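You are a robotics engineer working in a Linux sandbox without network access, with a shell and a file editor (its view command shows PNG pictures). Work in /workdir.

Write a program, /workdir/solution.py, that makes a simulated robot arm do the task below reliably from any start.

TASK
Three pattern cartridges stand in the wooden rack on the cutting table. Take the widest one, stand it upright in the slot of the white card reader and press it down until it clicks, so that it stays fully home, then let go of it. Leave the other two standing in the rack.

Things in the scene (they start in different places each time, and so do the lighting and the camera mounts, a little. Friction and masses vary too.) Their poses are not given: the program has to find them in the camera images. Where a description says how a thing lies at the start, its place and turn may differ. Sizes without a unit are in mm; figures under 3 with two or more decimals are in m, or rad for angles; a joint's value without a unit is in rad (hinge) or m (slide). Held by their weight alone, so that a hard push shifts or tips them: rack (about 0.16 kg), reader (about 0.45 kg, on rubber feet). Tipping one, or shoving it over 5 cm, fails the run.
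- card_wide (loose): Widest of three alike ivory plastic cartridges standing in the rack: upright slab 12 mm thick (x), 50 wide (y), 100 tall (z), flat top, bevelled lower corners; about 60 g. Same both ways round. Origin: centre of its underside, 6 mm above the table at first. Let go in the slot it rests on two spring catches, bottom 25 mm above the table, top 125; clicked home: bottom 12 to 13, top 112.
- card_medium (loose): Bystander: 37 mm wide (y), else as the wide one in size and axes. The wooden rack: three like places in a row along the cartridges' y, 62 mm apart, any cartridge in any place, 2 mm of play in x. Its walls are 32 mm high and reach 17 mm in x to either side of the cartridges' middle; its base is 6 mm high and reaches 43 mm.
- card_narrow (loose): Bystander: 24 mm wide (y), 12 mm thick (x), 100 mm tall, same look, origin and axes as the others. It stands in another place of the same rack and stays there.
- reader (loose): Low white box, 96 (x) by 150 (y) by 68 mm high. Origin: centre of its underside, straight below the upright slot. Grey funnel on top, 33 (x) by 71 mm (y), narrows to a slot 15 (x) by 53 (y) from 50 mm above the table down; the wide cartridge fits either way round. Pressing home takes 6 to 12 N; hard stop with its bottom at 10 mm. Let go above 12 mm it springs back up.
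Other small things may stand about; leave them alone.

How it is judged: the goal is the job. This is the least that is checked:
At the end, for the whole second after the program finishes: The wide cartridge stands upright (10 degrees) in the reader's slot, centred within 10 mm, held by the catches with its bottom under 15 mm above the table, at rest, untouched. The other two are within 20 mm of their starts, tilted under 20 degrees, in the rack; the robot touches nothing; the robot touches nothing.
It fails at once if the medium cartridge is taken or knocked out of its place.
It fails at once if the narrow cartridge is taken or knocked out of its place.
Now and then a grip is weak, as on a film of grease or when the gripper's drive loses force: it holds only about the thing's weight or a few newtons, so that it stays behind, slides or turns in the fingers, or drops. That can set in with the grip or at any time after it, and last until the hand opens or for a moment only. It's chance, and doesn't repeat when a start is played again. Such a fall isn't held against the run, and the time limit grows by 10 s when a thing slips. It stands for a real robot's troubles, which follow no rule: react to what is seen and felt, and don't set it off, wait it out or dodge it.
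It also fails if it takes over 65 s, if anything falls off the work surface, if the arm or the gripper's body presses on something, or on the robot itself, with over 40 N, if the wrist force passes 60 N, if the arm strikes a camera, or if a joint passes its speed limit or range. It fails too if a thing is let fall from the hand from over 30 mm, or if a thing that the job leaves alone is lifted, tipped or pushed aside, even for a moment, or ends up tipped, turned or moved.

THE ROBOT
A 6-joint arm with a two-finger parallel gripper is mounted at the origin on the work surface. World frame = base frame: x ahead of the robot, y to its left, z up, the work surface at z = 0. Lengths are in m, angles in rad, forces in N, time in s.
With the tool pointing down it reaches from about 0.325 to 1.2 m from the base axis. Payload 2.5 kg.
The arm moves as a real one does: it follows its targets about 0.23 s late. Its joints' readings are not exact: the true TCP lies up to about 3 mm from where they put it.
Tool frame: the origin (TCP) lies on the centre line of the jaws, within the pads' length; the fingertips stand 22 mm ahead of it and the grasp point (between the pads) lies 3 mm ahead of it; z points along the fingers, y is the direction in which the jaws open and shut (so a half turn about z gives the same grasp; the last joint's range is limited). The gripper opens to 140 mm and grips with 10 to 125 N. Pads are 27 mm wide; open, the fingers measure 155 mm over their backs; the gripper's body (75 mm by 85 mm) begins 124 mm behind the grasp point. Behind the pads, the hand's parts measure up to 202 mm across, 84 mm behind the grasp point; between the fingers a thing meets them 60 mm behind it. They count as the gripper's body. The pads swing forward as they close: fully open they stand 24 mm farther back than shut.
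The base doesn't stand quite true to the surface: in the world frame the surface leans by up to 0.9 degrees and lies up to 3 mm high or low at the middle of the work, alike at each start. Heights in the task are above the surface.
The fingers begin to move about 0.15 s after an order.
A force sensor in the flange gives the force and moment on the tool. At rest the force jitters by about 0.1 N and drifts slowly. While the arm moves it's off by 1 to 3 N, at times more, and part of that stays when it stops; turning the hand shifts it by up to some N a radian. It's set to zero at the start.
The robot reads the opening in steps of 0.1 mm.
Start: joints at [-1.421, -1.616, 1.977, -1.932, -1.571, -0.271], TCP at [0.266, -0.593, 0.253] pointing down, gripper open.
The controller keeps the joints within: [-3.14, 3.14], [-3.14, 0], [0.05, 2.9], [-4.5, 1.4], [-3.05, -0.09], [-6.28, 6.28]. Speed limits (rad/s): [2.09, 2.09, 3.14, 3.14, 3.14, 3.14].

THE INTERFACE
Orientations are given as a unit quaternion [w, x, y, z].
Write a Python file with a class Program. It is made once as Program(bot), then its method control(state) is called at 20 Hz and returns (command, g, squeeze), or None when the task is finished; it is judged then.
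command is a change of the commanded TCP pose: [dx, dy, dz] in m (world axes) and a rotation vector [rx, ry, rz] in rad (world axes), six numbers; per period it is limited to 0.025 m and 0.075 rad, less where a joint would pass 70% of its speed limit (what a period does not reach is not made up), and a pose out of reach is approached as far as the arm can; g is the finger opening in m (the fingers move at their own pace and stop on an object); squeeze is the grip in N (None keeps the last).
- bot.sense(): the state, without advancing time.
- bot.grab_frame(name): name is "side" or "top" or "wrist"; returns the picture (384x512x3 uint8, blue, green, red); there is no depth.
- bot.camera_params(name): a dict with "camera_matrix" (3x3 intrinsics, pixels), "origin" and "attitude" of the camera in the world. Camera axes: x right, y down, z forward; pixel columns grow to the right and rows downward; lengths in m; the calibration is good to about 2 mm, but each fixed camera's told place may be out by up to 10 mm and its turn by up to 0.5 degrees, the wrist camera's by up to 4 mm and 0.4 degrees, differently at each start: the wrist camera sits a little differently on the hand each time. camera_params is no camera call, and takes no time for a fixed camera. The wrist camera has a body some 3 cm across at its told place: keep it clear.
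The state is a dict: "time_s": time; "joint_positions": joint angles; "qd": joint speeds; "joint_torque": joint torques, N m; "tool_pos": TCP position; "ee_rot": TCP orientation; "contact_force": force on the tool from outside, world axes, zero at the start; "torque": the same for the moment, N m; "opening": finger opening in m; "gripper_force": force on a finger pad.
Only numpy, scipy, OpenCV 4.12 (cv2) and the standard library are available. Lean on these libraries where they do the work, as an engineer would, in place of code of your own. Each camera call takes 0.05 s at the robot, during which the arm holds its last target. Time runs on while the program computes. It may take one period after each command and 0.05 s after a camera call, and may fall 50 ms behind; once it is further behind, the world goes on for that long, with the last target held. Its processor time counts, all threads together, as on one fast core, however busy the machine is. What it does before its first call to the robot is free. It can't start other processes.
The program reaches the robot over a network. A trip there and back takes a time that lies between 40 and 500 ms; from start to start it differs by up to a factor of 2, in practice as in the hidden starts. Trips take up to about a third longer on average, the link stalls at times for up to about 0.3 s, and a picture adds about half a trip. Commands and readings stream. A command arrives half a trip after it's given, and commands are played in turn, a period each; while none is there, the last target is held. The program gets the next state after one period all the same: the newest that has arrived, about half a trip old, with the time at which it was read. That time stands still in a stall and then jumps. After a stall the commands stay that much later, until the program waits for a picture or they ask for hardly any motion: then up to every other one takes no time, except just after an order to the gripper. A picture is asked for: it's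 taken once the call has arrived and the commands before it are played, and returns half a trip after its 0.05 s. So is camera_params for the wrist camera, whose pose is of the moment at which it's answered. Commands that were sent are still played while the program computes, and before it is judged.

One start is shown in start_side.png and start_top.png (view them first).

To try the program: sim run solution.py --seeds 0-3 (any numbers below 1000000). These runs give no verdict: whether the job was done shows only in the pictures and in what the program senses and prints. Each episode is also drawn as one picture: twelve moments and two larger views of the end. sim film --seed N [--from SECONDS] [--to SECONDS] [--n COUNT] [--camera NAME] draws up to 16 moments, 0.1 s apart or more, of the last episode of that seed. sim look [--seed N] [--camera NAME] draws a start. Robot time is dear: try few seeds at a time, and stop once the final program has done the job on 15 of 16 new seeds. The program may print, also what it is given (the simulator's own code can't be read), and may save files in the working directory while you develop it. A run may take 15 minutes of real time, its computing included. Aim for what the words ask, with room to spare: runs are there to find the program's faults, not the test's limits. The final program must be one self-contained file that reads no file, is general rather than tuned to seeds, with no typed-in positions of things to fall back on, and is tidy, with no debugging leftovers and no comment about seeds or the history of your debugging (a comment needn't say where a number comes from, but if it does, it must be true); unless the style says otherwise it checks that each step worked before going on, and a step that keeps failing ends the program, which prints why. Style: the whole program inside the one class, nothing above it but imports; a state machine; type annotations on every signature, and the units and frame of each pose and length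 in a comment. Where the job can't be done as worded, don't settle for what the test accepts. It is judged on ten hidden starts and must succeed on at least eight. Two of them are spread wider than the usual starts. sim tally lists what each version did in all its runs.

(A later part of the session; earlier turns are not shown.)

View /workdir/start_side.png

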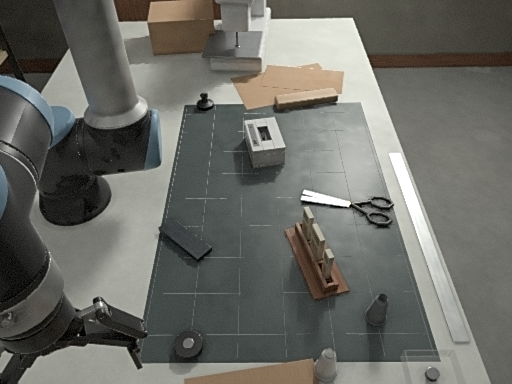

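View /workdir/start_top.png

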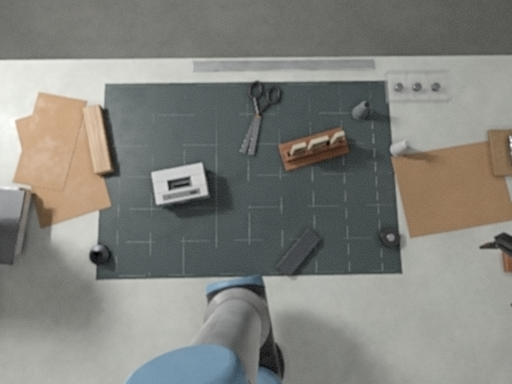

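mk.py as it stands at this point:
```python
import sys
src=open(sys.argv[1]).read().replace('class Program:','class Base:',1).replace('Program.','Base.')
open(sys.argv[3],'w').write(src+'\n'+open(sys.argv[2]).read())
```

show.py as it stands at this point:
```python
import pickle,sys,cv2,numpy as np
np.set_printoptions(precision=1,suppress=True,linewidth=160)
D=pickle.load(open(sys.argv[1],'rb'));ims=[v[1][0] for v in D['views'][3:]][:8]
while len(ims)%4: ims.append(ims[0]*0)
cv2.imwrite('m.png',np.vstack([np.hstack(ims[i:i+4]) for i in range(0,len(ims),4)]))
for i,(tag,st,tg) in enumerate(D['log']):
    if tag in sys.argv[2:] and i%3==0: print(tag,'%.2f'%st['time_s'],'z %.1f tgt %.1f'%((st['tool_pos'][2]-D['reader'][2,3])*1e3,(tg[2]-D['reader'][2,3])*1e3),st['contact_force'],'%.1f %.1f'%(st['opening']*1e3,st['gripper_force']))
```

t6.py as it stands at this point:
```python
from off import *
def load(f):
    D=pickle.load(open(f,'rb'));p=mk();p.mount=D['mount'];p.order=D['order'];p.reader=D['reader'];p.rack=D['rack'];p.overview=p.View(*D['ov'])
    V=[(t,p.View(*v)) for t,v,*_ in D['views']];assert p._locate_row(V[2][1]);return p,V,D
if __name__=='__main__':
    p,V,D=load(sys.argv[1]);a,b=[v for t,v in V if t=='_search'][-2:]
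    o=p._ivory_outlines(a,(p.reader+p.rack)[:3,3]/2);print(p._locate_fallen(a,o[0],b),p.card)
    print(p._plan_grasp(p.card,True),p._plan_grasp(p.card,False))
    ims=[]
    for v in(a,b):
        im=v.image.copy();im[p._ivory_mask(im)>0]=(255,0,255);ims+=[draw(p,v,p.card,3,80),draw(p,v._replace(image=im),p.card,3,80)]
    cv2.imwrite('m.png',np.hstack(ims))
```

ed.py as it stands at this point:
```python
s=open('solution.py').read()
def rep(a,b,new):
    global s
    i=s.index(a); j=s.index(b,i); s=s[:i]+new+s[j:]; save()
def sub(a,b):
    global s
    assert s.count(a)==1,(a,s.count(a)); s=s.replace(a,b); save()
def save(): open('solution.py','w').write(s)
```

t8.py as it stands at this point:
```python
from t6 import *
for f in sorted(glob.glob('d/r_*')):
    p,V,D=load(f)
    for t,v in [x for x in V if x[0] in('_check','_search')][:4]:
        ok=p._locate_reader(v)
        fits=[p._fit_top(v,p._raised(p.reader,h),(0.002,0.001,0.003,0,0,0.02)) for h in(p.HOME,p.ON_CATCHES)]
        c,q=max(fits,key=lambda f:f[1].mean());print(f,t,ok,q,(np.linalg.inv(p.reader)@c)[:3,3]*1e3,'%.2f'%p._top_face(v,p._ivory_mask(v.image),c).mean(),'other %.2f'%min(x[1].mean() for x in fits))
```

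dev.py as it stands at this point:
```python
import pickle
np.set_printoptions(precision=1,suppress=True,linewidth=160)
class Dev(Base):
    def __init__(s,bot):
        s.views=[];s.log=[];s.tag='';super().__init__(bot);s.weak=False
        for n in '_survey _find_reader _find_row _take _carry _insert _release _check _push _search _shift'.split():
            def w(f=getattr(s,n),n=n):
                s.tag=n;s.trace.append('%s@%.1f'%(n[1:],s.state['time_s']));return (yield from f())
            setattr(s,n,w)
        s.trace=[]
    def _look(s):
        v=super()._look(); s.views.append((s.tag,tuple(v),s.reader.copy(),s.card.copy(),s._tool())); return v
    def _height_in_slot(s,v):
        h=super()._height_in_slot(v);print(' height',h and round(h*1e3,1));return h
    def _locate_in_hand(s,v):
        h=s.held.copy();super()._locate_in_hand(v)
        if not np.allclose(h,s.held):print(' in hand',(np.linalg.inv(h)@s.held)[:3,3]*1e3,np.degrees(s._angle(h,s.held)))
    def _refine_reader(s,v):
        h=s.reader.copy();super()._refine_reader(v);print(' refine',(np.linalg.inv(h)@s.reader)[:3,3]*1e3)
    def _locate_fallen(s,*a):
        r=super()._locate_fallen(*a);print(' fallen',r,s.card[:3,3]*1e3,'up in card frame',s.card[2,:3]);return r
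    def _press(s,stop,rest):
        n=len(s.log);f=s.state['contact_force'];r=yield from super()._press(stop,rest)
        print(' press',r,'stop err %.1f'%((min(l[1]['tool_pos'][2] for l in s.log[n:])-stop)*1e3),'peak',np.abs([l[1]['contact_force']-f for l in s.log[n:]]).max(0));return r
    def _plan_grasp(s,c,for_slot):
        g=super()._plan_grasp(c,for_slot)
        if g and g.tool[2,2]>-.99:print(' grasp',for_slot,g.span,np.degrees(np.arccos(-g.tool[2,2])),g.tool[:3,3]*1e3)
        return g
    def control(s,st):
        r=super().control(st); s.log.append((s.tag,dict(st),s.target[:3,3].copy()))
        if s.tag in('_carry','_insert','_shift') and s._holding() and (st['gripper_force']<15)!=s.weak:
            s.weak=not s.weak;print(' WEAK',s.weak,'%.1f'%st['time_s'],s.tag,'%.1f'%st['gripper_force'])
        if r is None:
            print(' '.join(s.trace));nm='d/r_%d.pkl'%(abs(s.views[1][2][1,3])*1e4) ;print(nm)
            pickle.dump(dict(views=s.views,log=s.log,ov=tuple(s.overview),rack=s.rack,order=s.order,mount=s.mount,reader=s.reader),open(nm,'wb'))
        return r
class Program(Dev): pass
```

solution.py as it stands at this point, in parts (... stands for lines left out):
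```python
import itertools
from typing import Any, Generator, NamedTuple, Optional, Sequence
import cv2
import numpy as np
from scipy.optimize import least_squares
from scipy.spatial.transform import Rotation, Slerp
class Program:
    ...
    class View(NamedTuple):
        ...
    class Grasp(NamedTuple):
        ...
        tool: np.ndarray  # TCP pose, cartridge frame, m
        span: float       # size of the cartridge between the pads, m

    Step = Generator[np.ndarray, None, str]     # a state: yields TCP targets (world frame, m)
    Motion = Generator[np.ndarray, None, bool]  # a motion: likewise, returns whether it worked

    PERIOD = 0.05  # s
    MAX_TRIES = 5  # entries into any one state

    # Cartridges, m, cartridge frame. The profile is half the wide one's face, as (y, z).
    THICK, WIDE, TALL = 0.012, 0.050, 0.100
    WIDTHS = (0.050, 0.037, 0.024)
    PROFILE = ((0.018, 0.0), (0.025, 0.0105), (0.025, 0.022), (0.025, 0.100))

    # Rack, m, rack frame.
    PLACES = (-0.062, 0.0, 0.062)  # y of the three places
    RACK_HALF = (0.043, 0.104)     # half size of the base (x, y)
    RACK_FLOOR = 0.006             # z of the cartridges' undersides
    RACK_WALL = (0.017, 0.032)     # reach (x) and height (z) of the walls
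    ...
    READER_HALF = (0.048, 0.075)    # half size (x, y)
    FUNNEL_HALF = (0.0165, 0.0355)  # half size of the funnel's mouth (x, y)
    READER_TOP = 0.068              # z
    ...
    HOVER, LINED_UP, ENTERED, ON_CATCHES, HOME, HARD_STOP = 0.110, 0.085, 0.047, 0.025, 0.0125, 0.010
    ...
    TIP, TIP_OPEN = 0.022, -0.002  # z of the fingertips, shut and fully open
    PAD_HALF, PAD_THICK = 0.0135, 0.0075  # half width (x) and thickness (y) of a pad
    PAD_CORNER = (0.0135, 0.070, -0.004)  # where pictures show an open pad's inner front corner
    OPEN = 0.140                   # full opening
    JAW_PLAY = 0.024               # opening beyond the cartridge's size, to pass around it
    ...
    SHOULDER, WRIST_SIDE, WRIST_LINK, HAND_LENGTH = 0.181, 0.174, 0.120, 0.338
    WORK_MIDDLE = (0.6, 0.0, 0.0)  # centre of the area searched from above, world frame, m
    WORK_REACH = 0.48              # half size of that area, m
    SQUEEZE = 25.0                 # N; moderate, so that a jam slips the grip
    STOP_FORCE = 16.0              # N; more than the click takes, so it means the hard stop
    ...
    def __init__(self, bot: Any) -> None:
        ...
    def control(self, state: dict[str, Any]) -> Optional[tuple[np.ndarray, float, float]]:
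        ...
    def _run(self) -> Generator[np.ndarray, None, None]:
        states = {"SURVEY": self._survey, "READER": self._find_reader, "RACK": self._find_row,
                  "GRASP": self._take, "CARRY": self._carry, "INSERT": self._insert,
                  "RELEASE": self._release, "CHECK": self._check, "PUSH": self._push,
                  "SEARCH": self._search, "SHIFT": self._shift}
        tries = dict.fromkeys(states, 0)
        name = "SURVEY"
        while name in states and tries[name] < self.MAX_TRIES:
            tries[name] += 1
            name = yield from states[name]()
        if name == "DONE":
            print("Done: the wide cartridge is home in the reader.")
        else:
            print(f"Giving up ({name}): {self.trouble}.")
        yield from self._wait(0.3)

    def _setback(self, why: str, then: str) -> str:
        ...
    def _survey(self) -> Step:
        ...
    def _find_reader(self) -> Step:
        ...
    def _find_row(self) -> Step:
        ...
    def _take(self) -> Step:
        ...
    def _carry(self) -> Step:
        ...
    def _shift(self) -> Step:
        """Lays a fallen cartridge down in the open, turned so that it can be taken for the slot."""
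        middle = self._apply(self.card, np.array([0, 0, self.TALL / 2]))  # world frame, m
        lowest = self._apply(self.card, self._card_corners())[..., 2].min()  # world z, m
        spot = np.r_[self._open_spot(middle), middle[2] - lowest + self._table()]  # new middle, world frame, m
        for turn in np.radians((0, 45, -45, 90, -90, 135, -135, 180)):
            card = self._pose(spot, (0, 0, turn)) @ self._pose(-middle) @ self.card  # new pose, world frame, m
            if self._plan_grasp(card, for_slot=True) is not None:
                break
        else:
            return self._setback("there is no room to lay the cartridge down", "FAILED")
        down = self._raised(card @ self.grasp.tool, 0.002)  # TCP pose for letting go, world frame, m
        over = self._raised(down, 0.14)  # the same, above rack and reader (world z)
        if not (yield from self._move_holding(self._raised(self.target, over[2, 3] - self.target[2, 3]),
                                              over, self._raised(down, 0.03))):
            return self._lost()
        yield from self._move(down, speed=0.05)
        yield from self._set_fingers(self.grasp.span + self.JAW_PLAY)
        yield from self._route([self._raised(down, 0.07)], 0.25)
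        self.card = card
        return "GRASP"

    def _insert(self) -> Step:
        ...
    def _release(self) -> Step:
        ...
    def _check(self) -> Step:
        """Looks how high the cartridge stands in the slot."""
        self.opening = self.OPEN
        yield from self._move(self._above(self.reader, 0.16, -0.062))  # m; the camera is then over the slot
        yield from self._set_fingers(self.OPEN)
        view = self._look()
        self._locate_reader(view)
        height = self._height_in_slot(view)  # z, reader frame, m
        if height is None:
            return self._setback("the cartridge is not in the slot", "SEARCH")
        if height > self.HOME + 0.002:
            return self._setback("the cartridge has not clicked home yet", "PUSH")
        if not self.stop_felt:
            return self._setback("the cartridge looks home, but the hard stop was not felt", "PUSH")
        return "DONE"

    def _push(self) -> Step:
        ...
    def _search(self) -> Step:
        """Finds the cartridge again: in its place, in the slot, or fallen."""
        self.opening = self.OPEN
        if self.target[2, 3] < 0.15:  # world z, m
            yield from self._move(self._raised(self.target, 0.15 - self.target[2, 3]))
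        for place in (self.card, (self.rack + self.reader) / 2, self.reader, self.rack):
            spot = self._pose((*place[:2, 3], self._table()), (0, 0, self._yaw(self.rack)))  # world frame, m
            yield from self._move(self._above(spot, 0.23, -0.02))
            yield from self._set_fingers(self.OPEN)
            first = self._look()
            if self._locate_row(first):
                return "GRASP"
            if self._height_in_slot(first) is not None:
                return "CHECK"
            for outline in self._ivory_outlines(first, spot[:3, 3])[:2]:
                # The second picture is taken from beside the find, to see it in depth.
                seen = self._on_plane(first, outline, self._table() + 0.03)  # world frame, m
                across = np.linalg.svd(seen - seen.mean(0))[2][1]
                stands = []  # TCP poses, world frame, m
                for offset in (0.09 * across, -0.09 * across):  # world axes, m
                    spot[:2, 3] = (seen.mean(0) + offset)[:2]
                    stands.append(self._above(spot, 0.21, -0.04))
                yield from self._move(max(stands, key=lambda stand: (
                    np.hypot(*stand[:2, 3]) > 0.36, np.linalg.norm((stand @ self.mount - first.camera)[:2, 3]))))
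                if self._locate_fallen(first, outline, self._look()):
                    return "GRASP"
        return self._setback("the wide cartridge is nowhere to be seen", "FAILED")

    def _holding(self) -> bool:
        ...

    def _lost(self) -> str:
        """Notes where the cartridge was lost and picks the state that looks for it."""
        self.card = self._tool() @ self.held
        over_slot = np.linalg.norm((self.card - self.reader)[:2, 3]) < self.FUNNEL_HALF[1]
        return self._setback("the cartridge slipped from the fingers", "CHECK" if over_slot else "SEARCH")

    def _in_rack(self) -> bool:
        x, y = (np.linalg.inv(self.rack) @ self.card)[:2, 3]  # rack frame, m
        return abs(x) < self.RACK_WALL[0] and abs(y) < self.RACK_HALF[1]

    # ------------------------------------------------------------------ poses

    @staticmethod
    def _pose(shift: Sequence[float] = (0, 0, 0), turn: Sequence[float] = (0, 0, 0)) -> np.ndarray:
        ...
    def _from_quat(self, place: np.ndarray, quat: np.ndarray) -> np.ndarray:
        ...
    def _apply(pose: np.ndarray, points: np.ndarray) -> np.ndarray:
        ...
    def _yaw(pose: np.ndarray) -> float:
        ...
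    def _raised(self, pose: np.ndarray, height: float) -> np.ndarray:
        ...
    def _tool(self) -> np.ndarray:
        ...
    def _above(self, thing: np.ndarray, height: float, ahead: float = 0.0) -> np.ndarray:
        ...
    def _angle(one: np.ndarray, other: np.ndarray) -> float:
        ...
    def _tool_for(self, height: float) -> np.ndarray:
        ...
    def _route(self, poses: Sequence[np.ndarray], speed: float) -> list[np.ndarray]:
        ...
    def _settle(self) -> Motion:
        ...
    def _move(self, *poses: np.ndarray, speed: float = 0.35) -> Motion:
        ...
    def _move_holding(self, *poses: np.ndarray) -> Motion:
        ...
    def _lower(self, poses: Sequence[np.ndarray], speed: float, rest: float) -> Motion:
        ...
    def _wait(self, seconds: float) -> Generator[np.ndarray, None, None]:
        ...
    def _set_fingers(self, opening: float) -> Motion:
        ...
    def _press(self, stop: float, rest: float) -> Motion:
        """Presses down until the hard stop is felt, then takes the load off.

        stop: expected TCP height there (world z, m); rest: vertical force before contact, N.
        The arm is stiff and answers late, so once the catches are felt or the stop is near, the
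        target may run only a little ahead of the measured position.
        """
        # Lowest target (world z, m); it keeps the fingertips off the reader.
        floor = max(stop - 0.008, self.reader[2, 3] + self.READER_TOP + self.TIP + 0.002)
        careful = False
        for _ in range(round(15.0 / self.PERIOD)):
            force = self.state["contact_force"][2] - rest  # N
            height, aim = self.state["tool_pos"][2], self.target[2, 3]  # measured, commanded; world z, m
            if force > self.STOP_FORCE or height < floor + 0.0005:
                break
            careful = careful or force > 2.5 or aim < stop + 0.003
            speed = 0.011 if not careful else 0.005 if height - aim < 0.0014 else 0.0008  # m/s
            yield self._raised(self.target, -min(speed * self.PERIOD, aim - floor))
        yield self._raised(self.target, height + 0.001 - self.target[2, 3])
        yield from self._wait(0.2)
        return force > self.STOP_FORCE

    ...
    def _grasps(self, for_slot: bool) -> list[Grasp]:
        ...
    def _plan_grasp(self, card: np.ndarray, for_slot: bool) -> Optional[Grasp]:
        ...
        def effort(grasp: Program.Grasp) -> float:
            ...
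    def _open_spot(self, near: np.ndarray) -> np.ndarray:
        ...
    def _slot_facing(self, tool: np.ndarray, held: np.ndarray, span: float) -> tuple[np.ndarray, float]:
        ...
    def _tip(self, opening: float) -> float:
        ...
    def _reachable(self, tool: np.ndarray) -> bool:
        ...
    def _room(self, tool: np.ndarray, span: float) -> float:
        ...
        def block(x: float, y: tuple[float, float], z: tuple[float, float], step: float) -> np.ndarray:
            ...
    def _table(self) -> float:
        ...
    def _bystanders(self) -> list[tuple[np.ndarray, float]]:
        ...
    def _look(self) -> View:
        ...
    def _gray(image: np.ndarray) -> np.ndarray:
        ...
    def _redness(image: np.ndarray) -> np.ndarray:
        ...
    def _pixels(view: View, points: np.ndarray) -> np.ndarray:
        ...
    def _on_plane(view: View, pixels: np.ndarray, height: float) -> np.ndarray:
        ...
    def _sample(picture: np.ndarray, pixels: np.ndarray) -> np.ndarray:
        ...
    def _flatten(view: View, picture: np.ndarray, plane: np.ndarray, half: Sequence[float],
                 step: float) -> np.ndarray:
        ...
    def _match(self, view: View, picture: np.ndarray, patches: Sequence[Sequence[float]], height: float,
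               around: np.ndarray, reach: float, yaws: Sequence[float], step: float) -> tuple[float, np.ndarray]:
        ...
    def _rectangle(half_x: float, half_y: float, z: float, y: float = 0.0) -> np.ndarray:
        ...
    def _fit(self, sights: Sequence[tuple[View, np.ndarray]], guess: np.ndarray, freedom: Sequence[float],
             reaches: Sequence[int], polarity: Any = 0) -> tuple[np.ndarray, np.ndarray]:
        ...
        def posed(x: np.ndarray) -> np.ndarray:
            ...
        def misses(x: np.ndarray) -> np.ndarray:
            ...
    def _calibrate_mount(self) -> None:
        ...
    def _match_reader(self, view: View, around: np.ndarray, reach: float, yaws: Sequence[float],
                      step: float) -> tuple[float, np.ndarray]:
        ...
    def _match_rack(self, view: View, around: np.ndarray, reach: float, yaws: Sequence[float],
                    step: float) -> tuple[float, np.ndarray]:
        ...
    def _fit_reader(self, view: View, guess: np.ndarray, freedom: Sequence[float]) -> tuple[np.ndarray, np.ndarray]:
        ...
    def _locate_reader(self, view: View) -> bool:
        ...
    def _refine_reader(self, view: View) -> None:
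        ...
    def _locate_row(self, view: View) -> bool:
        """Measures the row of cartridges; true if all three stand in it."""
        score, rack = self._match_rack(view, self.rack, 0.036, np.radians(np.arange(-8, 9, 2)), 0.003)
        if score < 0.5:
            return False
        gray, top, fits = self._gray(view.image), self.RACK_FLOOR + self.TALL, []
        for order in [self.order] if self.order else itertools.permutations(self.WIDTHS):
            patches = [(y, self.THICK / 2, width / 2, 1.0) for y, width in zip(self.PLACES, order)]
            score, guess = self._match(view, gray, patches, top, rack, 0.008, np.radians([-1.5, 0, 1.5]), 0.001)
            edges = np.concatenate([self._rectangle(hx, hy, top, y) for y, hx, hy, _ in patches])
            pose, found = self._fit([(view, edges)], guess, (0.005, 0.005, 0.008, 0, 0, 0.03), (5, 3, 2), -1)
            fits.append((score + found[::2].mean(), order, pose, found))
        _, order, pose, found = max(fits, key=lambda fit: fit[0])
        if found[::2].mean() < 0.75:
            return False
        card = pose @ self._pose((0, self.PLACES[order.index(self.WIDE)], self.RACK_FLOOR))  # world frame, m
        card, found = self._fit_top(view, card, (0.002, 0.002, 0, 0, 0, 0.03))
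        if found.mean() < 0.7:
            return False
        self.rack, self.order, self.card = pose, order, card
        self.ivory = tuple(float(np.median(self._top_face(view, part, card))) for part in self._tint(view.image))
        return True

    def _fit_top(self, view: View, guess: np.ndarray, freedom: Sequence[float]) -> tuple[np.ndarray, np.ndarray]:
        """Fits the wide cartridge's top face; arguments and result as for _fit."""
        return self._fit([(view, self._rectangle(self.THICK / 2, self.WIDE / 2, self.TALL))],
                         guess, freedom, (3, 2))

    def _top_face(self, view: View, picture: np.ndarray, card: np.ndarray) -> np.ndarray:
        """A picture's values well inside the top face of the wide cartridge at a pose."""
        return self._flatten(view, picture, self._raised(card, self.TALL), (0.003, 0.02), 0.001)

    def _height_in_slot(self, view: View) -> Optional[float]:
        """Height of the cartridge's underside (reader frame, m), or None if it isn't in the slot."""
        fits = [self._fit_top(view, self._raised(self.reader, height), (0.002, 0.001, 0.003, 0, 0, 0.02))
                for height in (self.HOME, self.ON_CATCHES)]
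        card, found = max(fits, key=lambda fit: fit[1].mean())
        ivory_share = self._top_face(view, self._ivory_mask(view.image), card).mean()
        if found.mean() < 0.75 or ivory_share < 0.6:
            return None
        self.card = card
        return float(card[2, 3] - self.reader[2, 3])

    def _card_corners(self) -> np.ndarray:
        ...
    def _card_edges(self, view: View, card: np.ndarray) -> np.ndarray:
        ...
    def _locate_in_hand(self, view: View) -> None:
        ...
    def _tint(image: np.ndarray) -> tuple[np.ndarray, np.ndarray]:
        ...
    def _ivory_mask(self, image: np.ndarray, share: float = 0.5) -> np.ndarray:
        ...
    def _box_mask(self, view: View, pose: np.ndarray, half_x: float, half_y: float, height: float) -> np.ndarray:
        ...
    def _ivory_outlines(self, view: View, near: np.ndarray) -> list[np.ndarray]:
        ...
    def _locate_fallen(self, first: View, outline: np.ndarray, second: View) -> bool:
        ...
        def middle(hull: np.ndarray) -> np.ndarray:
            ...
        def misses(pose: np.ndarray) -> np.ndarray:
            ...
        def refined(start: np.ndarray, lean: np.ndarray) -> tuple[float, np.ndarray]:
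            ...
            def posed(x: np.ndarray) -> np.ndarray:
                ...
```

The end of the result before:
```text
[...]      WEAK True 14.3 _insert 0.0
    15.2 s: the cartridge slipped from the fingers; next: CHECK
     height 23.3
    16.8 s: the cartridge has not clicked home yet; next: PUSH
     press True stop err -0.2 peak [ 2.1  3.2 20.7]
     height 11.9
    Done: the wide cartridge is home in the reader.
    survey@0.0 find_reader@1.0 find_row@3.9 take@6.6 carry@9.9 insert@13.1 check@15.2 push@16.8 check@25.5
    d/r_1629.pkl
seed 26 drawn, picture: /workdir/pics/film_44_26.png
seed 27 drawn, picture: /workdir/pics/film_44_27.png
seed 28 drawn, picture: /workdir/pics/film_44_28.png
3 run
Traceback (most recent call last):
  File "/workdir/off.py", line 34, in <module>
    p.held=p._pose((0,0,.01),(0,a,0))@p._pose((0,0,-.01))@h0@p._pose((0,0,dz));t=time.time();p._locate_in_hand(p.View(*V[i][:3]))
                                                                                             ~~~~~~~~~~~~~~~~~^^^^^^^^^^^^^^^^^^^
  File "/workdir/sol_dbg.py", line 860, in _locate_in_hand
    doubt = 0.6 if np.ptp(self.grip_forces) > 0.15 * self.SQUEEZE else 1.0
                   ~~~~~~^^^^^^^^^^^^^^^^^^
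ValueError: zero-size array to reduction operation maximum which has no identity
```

```bash
cd /workdir; awk 'length>120{print FNR": "length}' solution.py; md5sum solution.py; sim run solution.py --seeds 200-207 | grep -v 'drawn\|printed'
```

```text
5fac34e0025843fc6fa5063b46fdad7b  solution.py
seed 200: ran (25.27 s, 0.65 s of it while the program computed)
  peaks (forces smoothed over 0.04 s; joint_speed as a share of its limit): {'wrist_N': 22.02, 'joint_speed': 0.3}
    Done: the wide cartridge is home in the reader.
seed 201: ran (28.49 s, 0.48 s of it while the program computed)
  peaks (forces smoothed over 0.04 s; joint_speed as a share of its limit): {'wrist_N': 24.62, 'joint_speed': 0.33}
    Done: the wide cartridge is home in the reader.
seed 202: ran (32.77 s, 0.57 s of it while the program computed)
  peaks (forces smoothed over 0.04 s; joint_speed as a share of its limit): {'wrist_N': 23.23, 'joint_speed': 0.34}
    23.4 s: the cartridge looks home, but the hard stop was not felt; next: PUSH
    Done: the wide cartridge is home in the reader.
seed 203: ran (26.27 s, 0.54 s of it while the program computed)
  peaks (forces smoothed over 0.04 s; joint_speed as a share of its limit): {'wrist_N': 24.35, 'joint_speed': 0.3}
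    Done: the wide cartridge is home in the reader.
seed 204: ran (27.1 s, 0.51 s of it while the program computed)
  peaks (forces smoothed over 0.04 s; joint_speed as a share of its limit): {'wrist_N': 25.48, 'joint_speed': 0.34}
    Done: the wide cartridge is home in the reader.
seed 205: ran (27.79 s, 0.46 s of it while the program computed)
  peaks (forces smoothed over 0.04 s; joint_speed as a share of its limit): {'wrist_N': 25.5, 'joint_speed': 0.39}
    Done: the wide cartridge is home in the reader.
seed 206: ran (27.84 s, 0.6 s of it while the program computed)
  peaks (forces smoothed over 0.04 s; joint_speed as a share of its limit): {'wrist_N': 24.92, 'joint_speed': 0.36}
    Done: the wide cartridge is home in the reader.
seed 207: stopped at 65.00 s: out of time (65.0 s, 0.92 s of it while the program computed)
  peaks (forces smoothed over 0.04 s; joint_speed as a share of its limit): {'wrist_N': 29.48, 'joint_speed': 0.35}
    23.4 s: the cartridge has not clicked home yet; next: PUSH
    32.9 s: the cartridge has not clicked home yet; next: PUSH
    42.2 s: the cartridge has not clicked home yet; next: PUSH
    51.4 s: the cartridge has not clicked home yet; next: PUSH
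    60.8 s: the cartridge has not clicked home yet; next: PUSH
8 run
```

```bash
cd /workdir; sim film --seed 207 --from 12 --to 33 --n 16 --camera wrist; ls -t pics | head -3
```

View /workdir/pics/part_7_207.png

```text
picture: /workdir/pics/part_7_207.png
part_7_207.png
film_52_207.png
film_52_206.png
```

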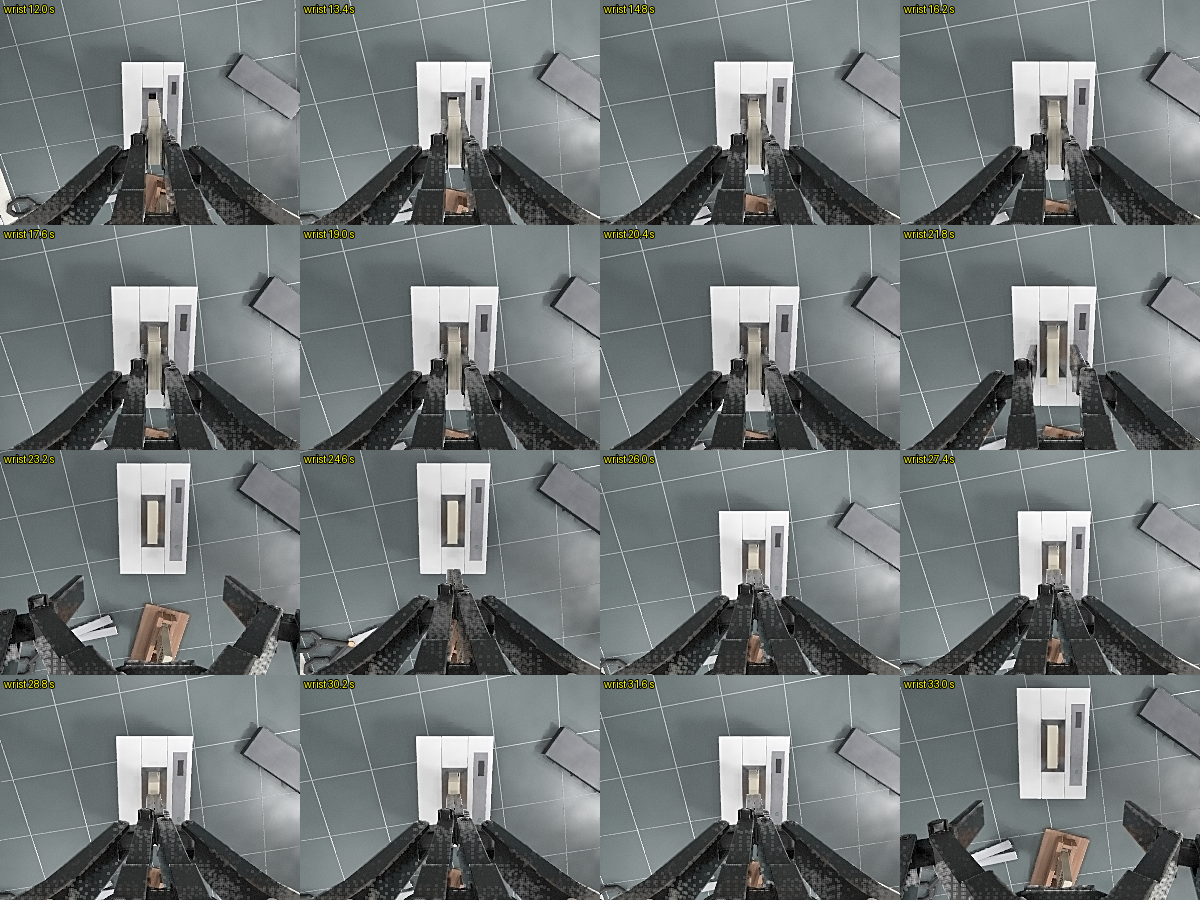

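```bash
cd /workdir; cat dev.py > two.py; printf 'class Program(Dev):\n    MAX_TRIES=2\n' >> two.py; python3 mk.py solution.py two.py run1.py; sim run run1.py --seeds 207; f=$(ls -t d/r_* | head -1); python3 show.py $f _insert _release _push | sed -n '22,125p'
```

```text
seed 207: ran (40.88 s, 0.66 s of it while the program computed)
  peaks (forces smoothed over 0.04 s; joint_speed as a share of its limit): {'wrist_N': 23.12, 'joint_speed': 0.35}
  printed:
     WEAK True 9.4 _carry 13.7
     refine [ 0.1 -0.1  0.1]
     WEAK False 16.8 _insert 29.6
     press False stop err -4.5 peak [1.  1.2 7.4]
     height 12.9
    23.5 s: the cartridge looks home, but the hard stop was not felt; next: PUSH
     press True stop err -1.1 peak [ 3.   3.5 21.1]
     height 30.4
    31.3 s: the cartridge has not clicked home yet; next: PUSH
     press True stop err -1.1 peak [ 3.6  4.3 21.9]
    Giving up (CHECK): the cartridge has not clicked home yet.
    survey@0.0 find_reader@0.9 find_row@3.8 take@6.1 carry@9.3 insert@11.7 release@20.9 check@22.0 push@23.5 check@29.8 push@31.3
    d/r_1520.pkl
seed 207 drawn, picture: /workdir/pics/film_53_207.png
1 run
_insert 15.31 z 120.8 tgt 115.7 [-1.3 -1.1 -0.4] 11.7 10.6
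_insert 15.45 z 119.3 tgt 114.0 [-0.7 -0.9 -0.2] 11.7 10.6
_insert 15.61 z 117.5 tgt 112.4 [-1.1 -1.3 -0.4] 11.7 10.6
_insert 15.76 z 115.9 tgt 110.7 [-1.1 -1.  -0.2] 11.7 10.6
_insert 15.90 z 114.3 tgt 109.1 [-1.1 -0.7 -0.2] 11.7 10.6
_insert 16.06 z 112.6 tgt 107.4 [-0.9 -1.  -0.1] 11.7 10.6
_insert 16.20 z 111.0 tgt 105.8 [-0.9 -1.3 -0.7] 11.7 10.6
_insert 16.36 z 109.4 tgt 104.1 [-1.4 -1.   1.2] 11.7 11.2
_insert 16.51 z 107.8 tgt 102.5 [-1.1 -1.2  1.5] 11.7 11.7
_insert 16.66 z 106.1 tgt 101.4 [-1.4 -0.8  1.7] 11.7 12.2
_insert 16.81 z 104.5 tgt 101.2 [-1.1 -0.8  2.3] 11.2 29.6
_insert 16.96 z 103.0 tgt 101.1 [-1.  -1.1  4.1] 11.2 29.9
_insert 17.11 z 102.2 tgt 100.6 [-1.2 -0.5  5.5] 11.2 30.0
_insert 17.26 z 101.8 tgt 100.2 [-1.  -0.7  6. ] 11.2 30.0
_insert 17.41 z 101.5 tgt 99.9 [-1.5 -0.9  6. ] 11.2 30.1
_insert 17.56 z 101.2 tgt 99.6 [-1.5 -0.7  6.8] 11.2 30.1
_insert 17.71 z 100.8 tgt 99.3 [-1.5 -0.5  6.7] 11.2 30.2
_insert 17.86 z 100.5 tgt 98.9 [-1.5 -0.5  7. ] 11.2 30.2
_insert 18.01 z 100.2 tgt 98.6 [-0.7 -1.1  5.5] 11.2 30.0
_insert 18.16 z 99.7 tgt 98.3 [-0.9 -1.3  3.2] 11.2 29.7
_insert 18.31 z 99.2 tgt 97.7 [-0.6 -0.9  1.1] 11.2 29.5
_insert 18.46 z 98.8 tgt 97.2 [-0.8 -1.   1.4] 11.2 29.5
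_insert 18.61 z 98.4 tgt 96.9 [-1.6 -0.1  4.5] 11.2 29.8
_insert 18.76 z 98.0 tgt 96.5 [-1.9 -0.5  4.5] 11.2 29.9
_insert 18.91 z 97.6 tgt 96.0 [-1.8 -0.5  4.7] 11.2 29.9
_insert 19.06 z 97.2 tgt 95.7 [-1.6 -0.3  4.8] 11.2 29.9
_insert 19.21 z 96.8 tgt 95.3 [-1.7 -0.3  4.6] 11.2 29.9
_insert 19.35 z 96.4 tgt 94.8 [-1.6 -0.4  4.7] 11.2 29.9
_insert 19.51 z 96.0 tgt 94.5 [-1.7 -0.   5.5] 11.2 29.9
_insert 19.66 z 95.6 tgt 94.1 [-1.6 -0.4  5.3] 11.2 29.9
_insert 19.81 z 95.2 tgt 93.6 [-1.8 -0.4  5.3] 11.2 29.9
_insert 19.96 z 94.8 tgt 93.3 [-1.9 -0.5  5.1] 11.2 29.9
_insert 20.11 z 94.4 tgt 92.9 [-1.7 -0.5  5.2] 11.2 30.0
_insert 20.26 z 94.0 tgt 92.6 [-2.  -0.3  5.4] 11.2 30.0
_insert 20.41 z 93.6 tgt 92.6 [-1.7 -0.4  5.4] 11.2 30.0
_insert 20.55 z 93.1 tgt 92.6 [-0.6 -1.7 -1.5] 11.2 29.3
_insert 20.71 z 92.9 tgt 94.0 [-1.3 -1.   3.8] 11.2 29.8
_release 20.86 z 92.9 tgt 94.0 [-1.7 -1.   4.1] 11.2 29.8
_release 21.01 z 93.2 tgt 94.0 [-0.8 -1.2 -3.6] 11.2 28.9
_release 21.16 z 93.4 tgt 94.0 [-0.9 -1.3 -4.8] 11.2 28.9
_release 21.31 z 93.9 tgt 94.0 [-0.7 -1.2  0.2] 33.5 0.0
_release 21.46 z 94.0 tgt 102.6 [-1.2 -1.2 -0.2] 36.0 0.0
_release 21.61 z 94.0 tgt 124.0 [-1.1 -1.4  0.1] 36.0 0.0
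_release 21.76 z 95.6 tgt 148.0 [-1.  -1.4 -0.8] 36.0 0.0
_release 21.91 z 104.7 tgt 159.2 [-2.  -1.2 -0.9] 36.0 0.0
_push 23.68 z 160.6 tgt 160.6 [-1.3 -1.7  0.2] 140.0 0.0
_push 23.83 z 160.6 tgt 160.6 [-1.3 -1.5 -0.2] 140.0 0.0
_push 23.98 z 160.6 tgt 160.6 [-1.1 -1.8 -0.5] 128.1 0.0
_push 24.13 z 160.6 tgt 160.6 [-0.9 -1.5 -0.4] 90.6 0.0
_push 24.28 z 160.6 tgt 160.6 [-1.  -1.5 -0.2] 53.1 0.0
_push 24.43 z 160.6 tgt 160.6 [-1.4 -1.6 -0.2] 15.6 0.0
_push 24.58 z 160.6 tgt 159.9 [-1.  -1.8 -0.4] 0.0 0.0
_push 24.73 z 160.6 tgt 157.3 [-1.2 -1.7  0.1] 0.0 0.0
_push 24.88 z 160.5 tgt 153.0 [-1.2 -1.4  0.1] 0.0 0.0
_push 25.02 z 159.7 tgt 148.4 [-0.5 -0.7 -0.1] 0.0 0.0
_push 25.18 z 157.1 tgt 144.1 [-0.5 -0.5 -0.4] 0.0 0.0
_push 25.33 z 153.3 tgt 141.6 [-1.1 -0.7  0.5] 0.0 0.0
_push 25.48 z 149.0 tgt 141.0 [-1.4 -0.7  0.4] 0.0 0.0
_push 25.63 z 145.1 tgt 141.0 [-0.8 -0.4 -0.5] 0.0 0.0
_push 25.78 z 142.6 tgt 141.0 [-1.1 -1.  -0.5] 0.0 0.0
_push 25.93 z 141.5 tgt 141.0 [-0.5 -1.6 -0.3] 0.0 0.0
_push 26.08 z 141.1 tgt 139.9 [-1.1 -0.8 -0.4] 0.0 0.0
_push 26.23 z 141.0 tgt 138.2 [-0.8 -0.7 -0.3] 0.0 0.0
_push 26.38 z 140.8 tgt 136.6 [-1.2 -0.5 -0.3] 0.0 0.0
_push 26.48 z 140.3 tgt 134.9 [-0.6 -0.9 -0.2] 0.0 0.0
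_push 26.68 z 138.5 tgt 134.8 [-0.8 -0.8  0.2] 0.0 0.0
_push 26.83 z 137.1 tgt 134.7 [-0.9 -0.9  0.4] 0.0 0.0
_push 26.98 z 135.8 tgt 134.4 [-0.9 -1.5  0.3] 0.0 0.0
_push 27.13 z 135.1 tgt 133.6 [-1.1 -1.4  0.5] 0.0 0.0
_push 27.28 z 134.8 tgt 133.3 [-1.3 -1.1  0.4] 0.0 0.0
_push 27.43 z 134.4 tgt 132.7 [-1.  -1.   0.4] 0.0 0.0
_push 27.58 z 133.8 tgt 132.2 [-1.3 -1.1  1. ] 0.0 0.4
_push 27.73 z 133.6 tgt 132.1 [-1.4 -0.8  4.5] 0.0 2.0
_push 27.88 z 133.2 tgt 131.5 [-1.3 -0.6  4.2] 0.0 2.0
_push 28.02 z 132.8 tgt 131.2 [-1.1 -0.4  4.6] 0.0 2.1
_push 28.18 z 132.4 tgt 130.9 [-1.2 -0.5  4.7] 0.0 2.1
_push 28.32 z 132.0 tgt 130.6 [-1.3 -0.7  4.8] 0.0 2.2
_push 28.48 z 131.6 tgt 130.0 [-1.3 -0.6  4.7] 0.0 2.2
_push 28.62 z 131.3 tgt 129.7 [-1.2 -0.5  5.1] 0.0 2.3
_push 28.77 z 131.1 tgt 129.6 [-1.6  0.3  8.9] 0.0 4.4
_push 28.93 z 131.0 tgt 129.4 [-1.4  0.7 13.1] 0.0 6.5
_push 29.08 z 130.9 tgt 132.0 [-2.6  1.9 17.6] 0.0 8.7
_push 29.23 z 130.9 tgt 132.0 [-3.9  2.7 20.7] 0.0 10.3
_push 29.38 z 131.1 tgt 138.4 [-1.6  0.1  6.9] 0.0 3.3
_push 29.53 z 131.7 tgt 151.2 [-1.2 -0.5  4.6] 0.0 2.2
_push 29.68 z 133.3 tgt 160.9 [-1.3 -0.7  3.4] 0.0 2.0
_push 31.48 z 160.0 tgt 160.0 [-1.  -1.2 -0.1] 140.0 0.0
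_push 31.63 z 160.0 tgt 160.0 [-0.9 -1.2  0. ] 140.0 0.0
_push 31.72 z 160.0 tgt 160.0 [-1.  -1.5 -0.1] 140.0 0.0
_push 31.93 z 160.0 tgt 160.0 [-0.9 -1.4 -0.3] 103.1 0.0
_push 32.08 z 160.0 tgt 160.0 [-0.8 -1.5 -0.1] 63.4 0.0
_push 32.23 z 160.0 tgt 160.0 [-1.1 -1.7  0. ] 25.9 0.0
_push 32.38 z 160.0 tgt 160.0 [-1.1 -1.6 -0.1] 0.0 0.0
_push 32.53 z 160.0 tgt 159.8 [-1.  -1.4 -0.2] 0.0 0.0
_push 32.68 z 160.0 tgt 159.5 [-1.2 -1.3  0.2] 0.0 0.0
_push 32.83 z 160.0 tgt 159.1 [-0.9 -0.7 -0.1] 0.0 0.0
_push 32.98 z 159.8 tgt 158.7 [-1.2 -0.8 -0.1] 0.0 0.0
_push 33.13 z 159.5 tgt 158.5 [-1.1 -0.6 -0.2] 0.0 0.0
_push 33.28 z 159.2 tgt 158.4 [-1.2 -0.9 -0.9] 0.0 0.0
_push 33.43 z 158.8 tgt 158.4 [-1.  -0.4 -0.8] 0.0 0.0
_push 33.58 z 158.6 tgt 158.4 [-1.3 -0.8  0. ] 0.0 0.0
_push 33.73 z 158.5 tgt 158.4 [-1.2 -0.7 -0.3] 0.0 0.0
_push 33.88 z 158.4 tgt 157.3 [-1.  -0.7  0.2] 0.0 0.0
_push 34.03 z 158.4 tgt 155.7 [-1.1 -0.8  0.4] 0.0 0.0
```

```bash
cd /workdir; cp solution.py sol_dbg.py; cat > t11.py <<'E'
from t6 import *
p,V,D=load('d/r_1520.pkl');o=[]
for t,v in [x for x in V if x[0]=='_check']:
    ok=p._locate_reader(v)
    for h in(p.HOME,p.ON_CATCHES):
        c,q=p._fit_top(v,p._raised(p.reader,h),(0.002,0.001,0.003,0,0,0.02));print(q,(np.linalg.inv(p.reader)@c)[:3,3]*1e3)
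        im=cv2.resize(v.image[55:175,215:295],None,fx=6,fy=6,interpolation=cv2.INTER_CUBIC)
        for a in (p._pixels(v,p._apply(c,p._rectangle(.006,.025,.1)))[:,0]-(215,55)+.5)*6-.5: cv2.circle(im,a.astype(int).tolist(),3,(0,0,255),-1)
        o.append(im)
cv2.imwrite('m.png',np.hstack(o))
E
python3 t11.py
```

View /workdir/m.png

```text
[1. 1. 1. 1.] [ 1.35 -0.36 12.95]
[1. 1. 1. 1.] [ 1.57  0.59 29.61]
[1.  0.5 1.  1. ] [ 1.21 -0.45 12.21]
[1.  0.9 1.  1. ] [ 1.28  0.63 30.41]
```

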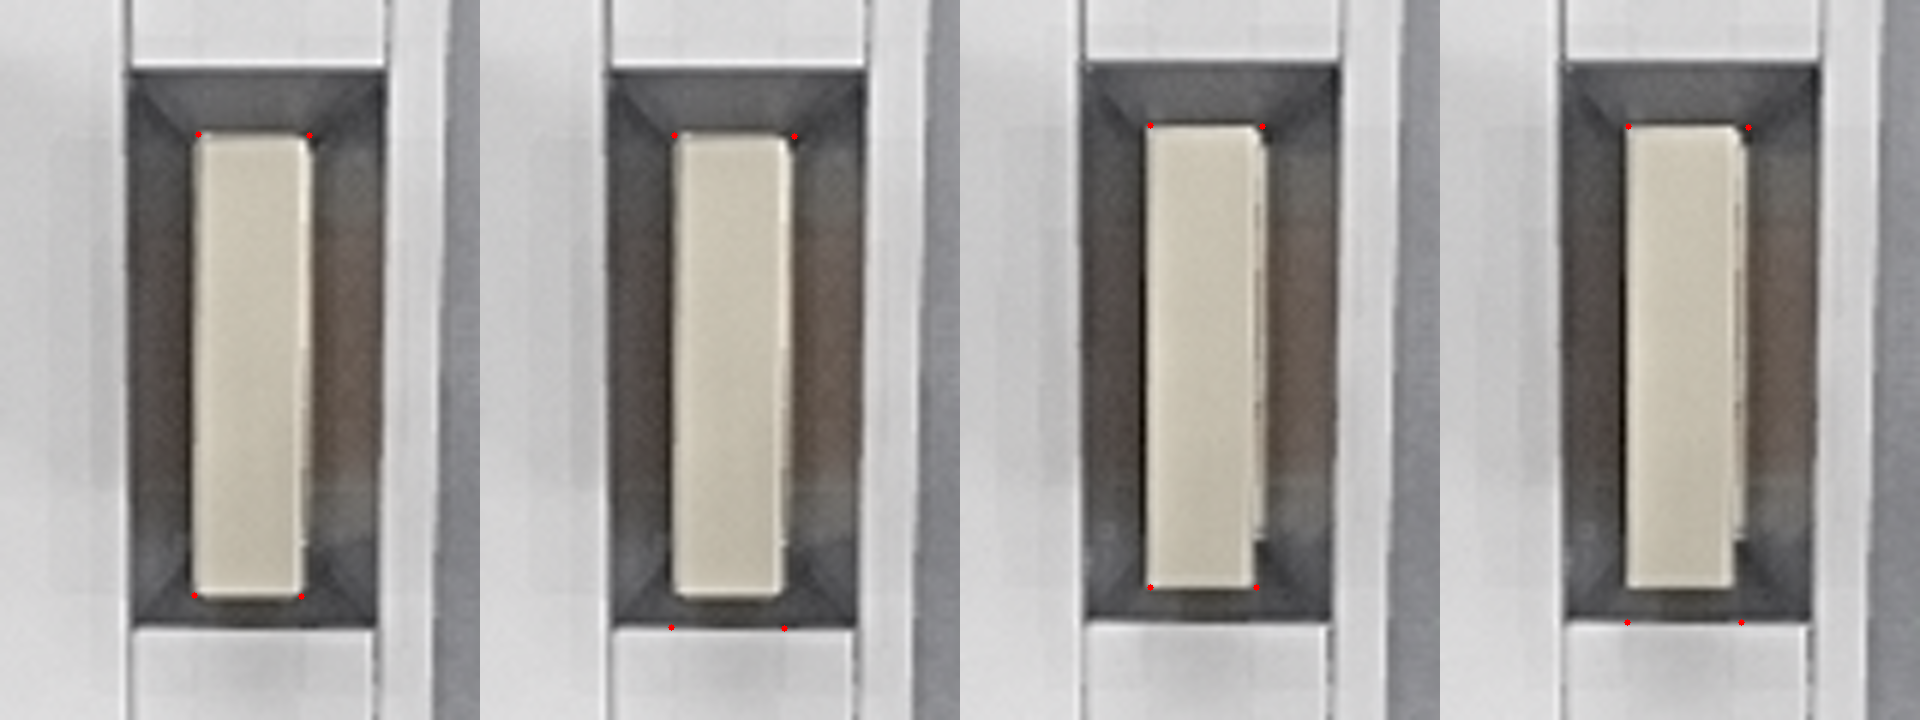

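```bash
cd /workdir; python3 - <<'E'
from ed import *
sub("guess, freedom, (3, 2))\n","guess, freedom, (3, 2), -1)\n")
sub("self._above(self.reader, 0.16, -0.062)","self._above(self.reader, 0.175, -0.068)")
sub("""        yield self._raised(self.target, height + 0.001 - self.target[2, 3])
""","""        if force > self.STOP_FORCE:
            yield self._raised(self.target, height + 0.0005 - aim)
""")
sub("    MAX_TRIES = 5  # entries into any one state","    MAX_TRIES = 5  # entries into any one state\n    MAX_PUSHES = 2  # entries into PUSH")
sub("""        tries = dict.fromkeys(states, 0)
""","""        tries_left = {**dict.fromkeys(states, self.MAX_TRIES), "PUSH": self.MAX_PUSHES}
""")
sub("""        while name in states and tries[name] < self.MAX_TRIES:
            tries[name] += 1""","""        while tries_left.get(name, 0) > 0:
            tries_left[name] -= 1""")
sub("""                if self._locate_fallen(first, outline, self._look()):
                    return "GRASP"
""","""                if self._locate_fallen(first, outline, self._look()):
                    return "PUSH" if self._in_slot() else "GRASP"
""")
sub("    def _in_rack(self) -> bool:\n",'''    def _in_slot(self) -> bool:
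        """Whether the cartridge is so deep in the slot that pulling it could lift the reader."""
        x, y, z = (np.linalg.inv(self.reader) @ self.card)[:3, 3]  # reader frame, m
        return abs(x) < self.FUNNEL_HALF[0] and abs(y) < self.FUNNEL_HALF[1] and z < self.ON_CATCHES + 0.003

    def _in_rack(self) -> bool:
        """Whether the cartridge stands in the row."""
''')
E
cp solution.py sol_dbg.py; python3 t8.py | grep _check; awk 'length>120{print FNR": "length}' solution.py
```

```text
d/r_1058.pkl _check True [1. 1. 1. 1.] [ 1.56 -0.05 12.24] 1.00 other 1.00
d/r_1064.pkl _check True [1. 1. 1. 1.] [ 1.09 -0.49 11.07] 1.00 other 1.00
d/r_1254.pkl _check True [1. 1. 1. 1.] [-0.76 -2.21 21.8 ] 1.00 other 1.00
d/r_1254.pkl _check True [1. 1. 1. 1.] [-1.25 -0.69 10.56] 1.00 other 1.00
d/r_1432.pkl _check True [1. 1. 1. 1.] [ 0.33 -0.94 20.99] 1.00 other 1.00
d/r_1432.pkl _check True [1. 1. 1. 1.] [-0.21 -0.8  10.64] 1.00 other 0.95
d/r_1520.pkl _check True [1. 1. 1. 1.] [ 1.35 -0.36 12.95] 1.00 other 1.00
d/r_1520.pkl _check True [1.  0.5 1.  1. ] [ 1.21 -0.45 12.21] 1.00 other 0.82
d/r_1551.pkl _check True [1. 1. 1. 1.] [ 1.02 -0.28 11.45] 1.00 other 1.00
d/r_1568.pkl _check True [1. 1. 1. 1.] [ 0.85 -0.86 12.32] 1.00 other 1.00
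d/r_1629.pkl _check True [1. 1. 1. 1.] [ 0.19  0.11 23.32] 1.00 other 1.00
d/r_1629.pkl _check True [1. 1. 1. 1.] [ 0.45 -0.14 11.91] 1.00 other 1.00
d/r_1719.pkl _check True [0.  0.9 1.  0.9] [-0.89  1.23 23.69] 0.95 other 0.60
d/r_1719.pkl _check True [1. 1. 1. 1.] [-1.76  0.51 12.86] 1.00 other 0.97
d/r_1873.pkl _check True [0.4 0.9 0.3 0. ] [ 1.34  0.14 15.5 ] 0.68 other 0.35
d/r_1873.pkl _check True [0. 1. 1. 1.] [ 0.54  0.82 18.64] 1.00 other 0.75
d/r_1947.pkl _check True [1.  0.9 1.  1. ] [ 1.41 -1.   12.75] 1.00 other 0.97
d/r_1947.pkl _check True [1. 1. 1. 1.] [ 1.32 -0.87 12.51] 1.00 other 0.80
d/r_1994.pkl _check True [1. 1. 1. 1.] [ 1.6  -0.5  12.12] 1.00 other 1.00
d/r_2046.pkl _check True [1. 1. 1. 1.] [ 1.15 -0.58 11.65] 1.00 other 1.00
d/r_2231.pkl _check True [1. 1. 1. 1.] [ 2.21  0.6  12.08] 1.00 other 1.00
d/r_2300.pkl _check True [1. 1. 1. 1.] [-2.4  -0.66 22.96] 1.00 other 1.00
d/r_2300.pkl _check True [1. 1. 1. 1.] [-1.77 -0.59 11.32] 1.00 other 1.00
d/r_2480.pkl _check True [1. 1. 1. 1.] [-0.14 -0.64 22.56] 1.00 other 1.00
d/r_2480.pkl _check True [1. 1. 1. 1.] [-0.52 -0.48 11.31] 1.00 other 1.00
d/r_2584.pkl _check True [1. 1. 1. 1.] [ 0.02 -1.24 23.1 ] 1.00 other 1.00
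d/r_2584.pkl _check True [1. 1. 1. 1.] [ 0.24 -1.09 11.5 ] 1.00 other 1.00
d/r_2606.pkl _check True [1. 1. 0. 1.] [-1.68 -0.67 18.59] 1.00 other 0.75
d/r_2606.pkl _check True [1. 1. 1. 1.] [-1.59  0.42 11.65] 1.00 other 1.00
d/r_2621.pkl _check True [1. 1. 1. 1.] [ 1.41 -1.06 12.94] 1.00 other 1.00
d/r_2852.pkl _check True [1. 1. 1. 1.] [-0.24  2.09 21.46] 1.00 other 1.00
d/r_490.pkl _check True [1.  1.  0.4 1. ] [-1.76 -1.68 25.23] 1.00 other 0.82
d/r_490.pkl _check True [1. 1. 1. 1.] [-1.43 -0.19 12.44] 1.00 other 1.00
d/r_613.pkl _check True [1. 1. 1. 1.] [ 1.48 -0.97 11.37] 1.00 other 0.75
d/r_868.pkl _check True [0.7 0.  0.  0.2] [-0.42 -0.75 24.67] 1.00 other 0.17
```

```bash
cd /workdir; python3 - <<'E'
from ed import *
rep("    def _fit_top(","    def _top_face(",'''    def _fit_top(self, view: View, guess: np.ndarray, freedom: Sequence[float],
                 reaches: Sequence[int]) -> tuple[np.ndarray, np.ndarray]:
        """Fits the wide cartridge's top face; arguments and result as for _fit."""
        return self._fit([(view, self._rectangle(self.THICK / 2, self.WIDE / 2, self.TALL))],
                         guess, freedom, reaches, -1)

''')
sub("(0.002, 0.002, 0, 0, 0, 0.03))","(0.002, 0.002, 0, 0, 0, 0.03), (3, 2))")
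sub("(0.002, 0.001, 0.003, 0, 0, 0.02))","(0.002, 0.003, 0.004, 0, 0, 0.02), (6, 3, 2))")
sub("""        self.card = card
        return float(card[2, 3] - self.reader[2, 3])
""","""        if found[::2].min() < 0.6:
            # The height comes from the top's length; with an end unseen, take it to be still up.
            card[2, 3] = self.reader[2, 3] + self.ON_CATCHES
        self.card = card
        return float(card[2, 3] - self.reader[2, 3])
""")
E
cp solution.py sol_dbg.py; sed -i 's/(0.002,0.001,0.003,0,0,0.02))/(0.002,0.003,0.004,0,0,0.02),(6,3,2))/' t8.py; python3 t8.py | grep -v '\[1. 1. 1. 1.\]' | grep -v ' 0.0[0-9] other';  python3 t8.py | grep '\[1. 1. 1. 1.\]' | sed 's/.*\] \[//; s/\].*//' | awk '{printf "%s ",$3}'
```

```text
d/r_1254.pkl _search False [0.1 0.3 0.  0.3] [ 1.72  0.82 14.68] 0.17 other 0.17
d/r_1520.pkl _check True [1.  0.4 1.  1. ] [ 1.21 -0.46 12.21] 1.00 other 0.82
d/r_1719.pkl _check True [0.  0.9 1.  0.9] [-0.9   1.49 25.  ] 0.96 other 0.60
d/r_1719.pkl _search True [0.  0.6 1.  0.2] [-1.05  5.12 26.15] 0.87 other 0.43
d/r_1719.pkl _search True [0.  0.1 0.5 0.5] [-2.97  1.7  15.48] 0.64 other 0.25
d/r_1719.pkl _check True [1.  1.  1.  0.9] [-1.76  0.48 12.23] 1.00 other 0.97
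d/r_1873.pkl _check True [0.4 0.9 0.3 0. ] [ 1.09  0.17 10.78] 0.70 other 0.40
d/r_1873.pkl _search True [0.8 0.6 0.  0. ] [ 0.1  -2.88 11.07] 0.65 other 0.33
d/r_1873.pkl _search True [0.6 1.  0.1 0. ] [ 2.24 -0.23 23.57] 0.25 other 0.35
d/r_1873.pkl _check True [0. 1. 1. 1.] [ 0.57  2.67 20.92] 1.00 other 0.75
d/r_1947.pkl _check True [1.  0.9 1.  1. ] [ 1.41 -1.01 12.81] 1.00 other 0.97
d/r_2606.pkl _check True [1. 1. 0. 1.] [-1.76 -2.72 20.09] 1.00 other 0.75
d/r_2606.pkl _search True [1.  1.  0.1 0.9] [-1.66 -4.8  23.92] 1.00 other 0.55
d/r_2606.pkl _search True [0.5 0.  0.4 1. ] [-1.74 -1.89 30.26] 1.00 other 0.47
d/r_490.pkl _check True [1.  1.  0.5 1. ] [-1.74 -1.68 24.09] 1.00 other 0.82
d/r_868.pkl _check True [0.4 0.9 0.1 0.6] [-5.17  0.35 14.75] 1.00 other 0.48
d/r_868.pkl _search True [0.7 1.  0.  0.8] [-5.66 -1.56 10.98] 1.00 other 0.55
d/r_868.pkl _search True [0.9 0.6 0.1 0.8] [-4.95 -1.01  9.32] 1.00 other 0.50
12.23 11.04 22.71 10.49 21.22 10.56 12.99 11.41 12.32 23.53 11.94 12.55 12.13 11.65 12.06 23.32 11.33 22.84 11.28 23.4 11.48 11.65 12.98 23.84 12.43 11.37
```

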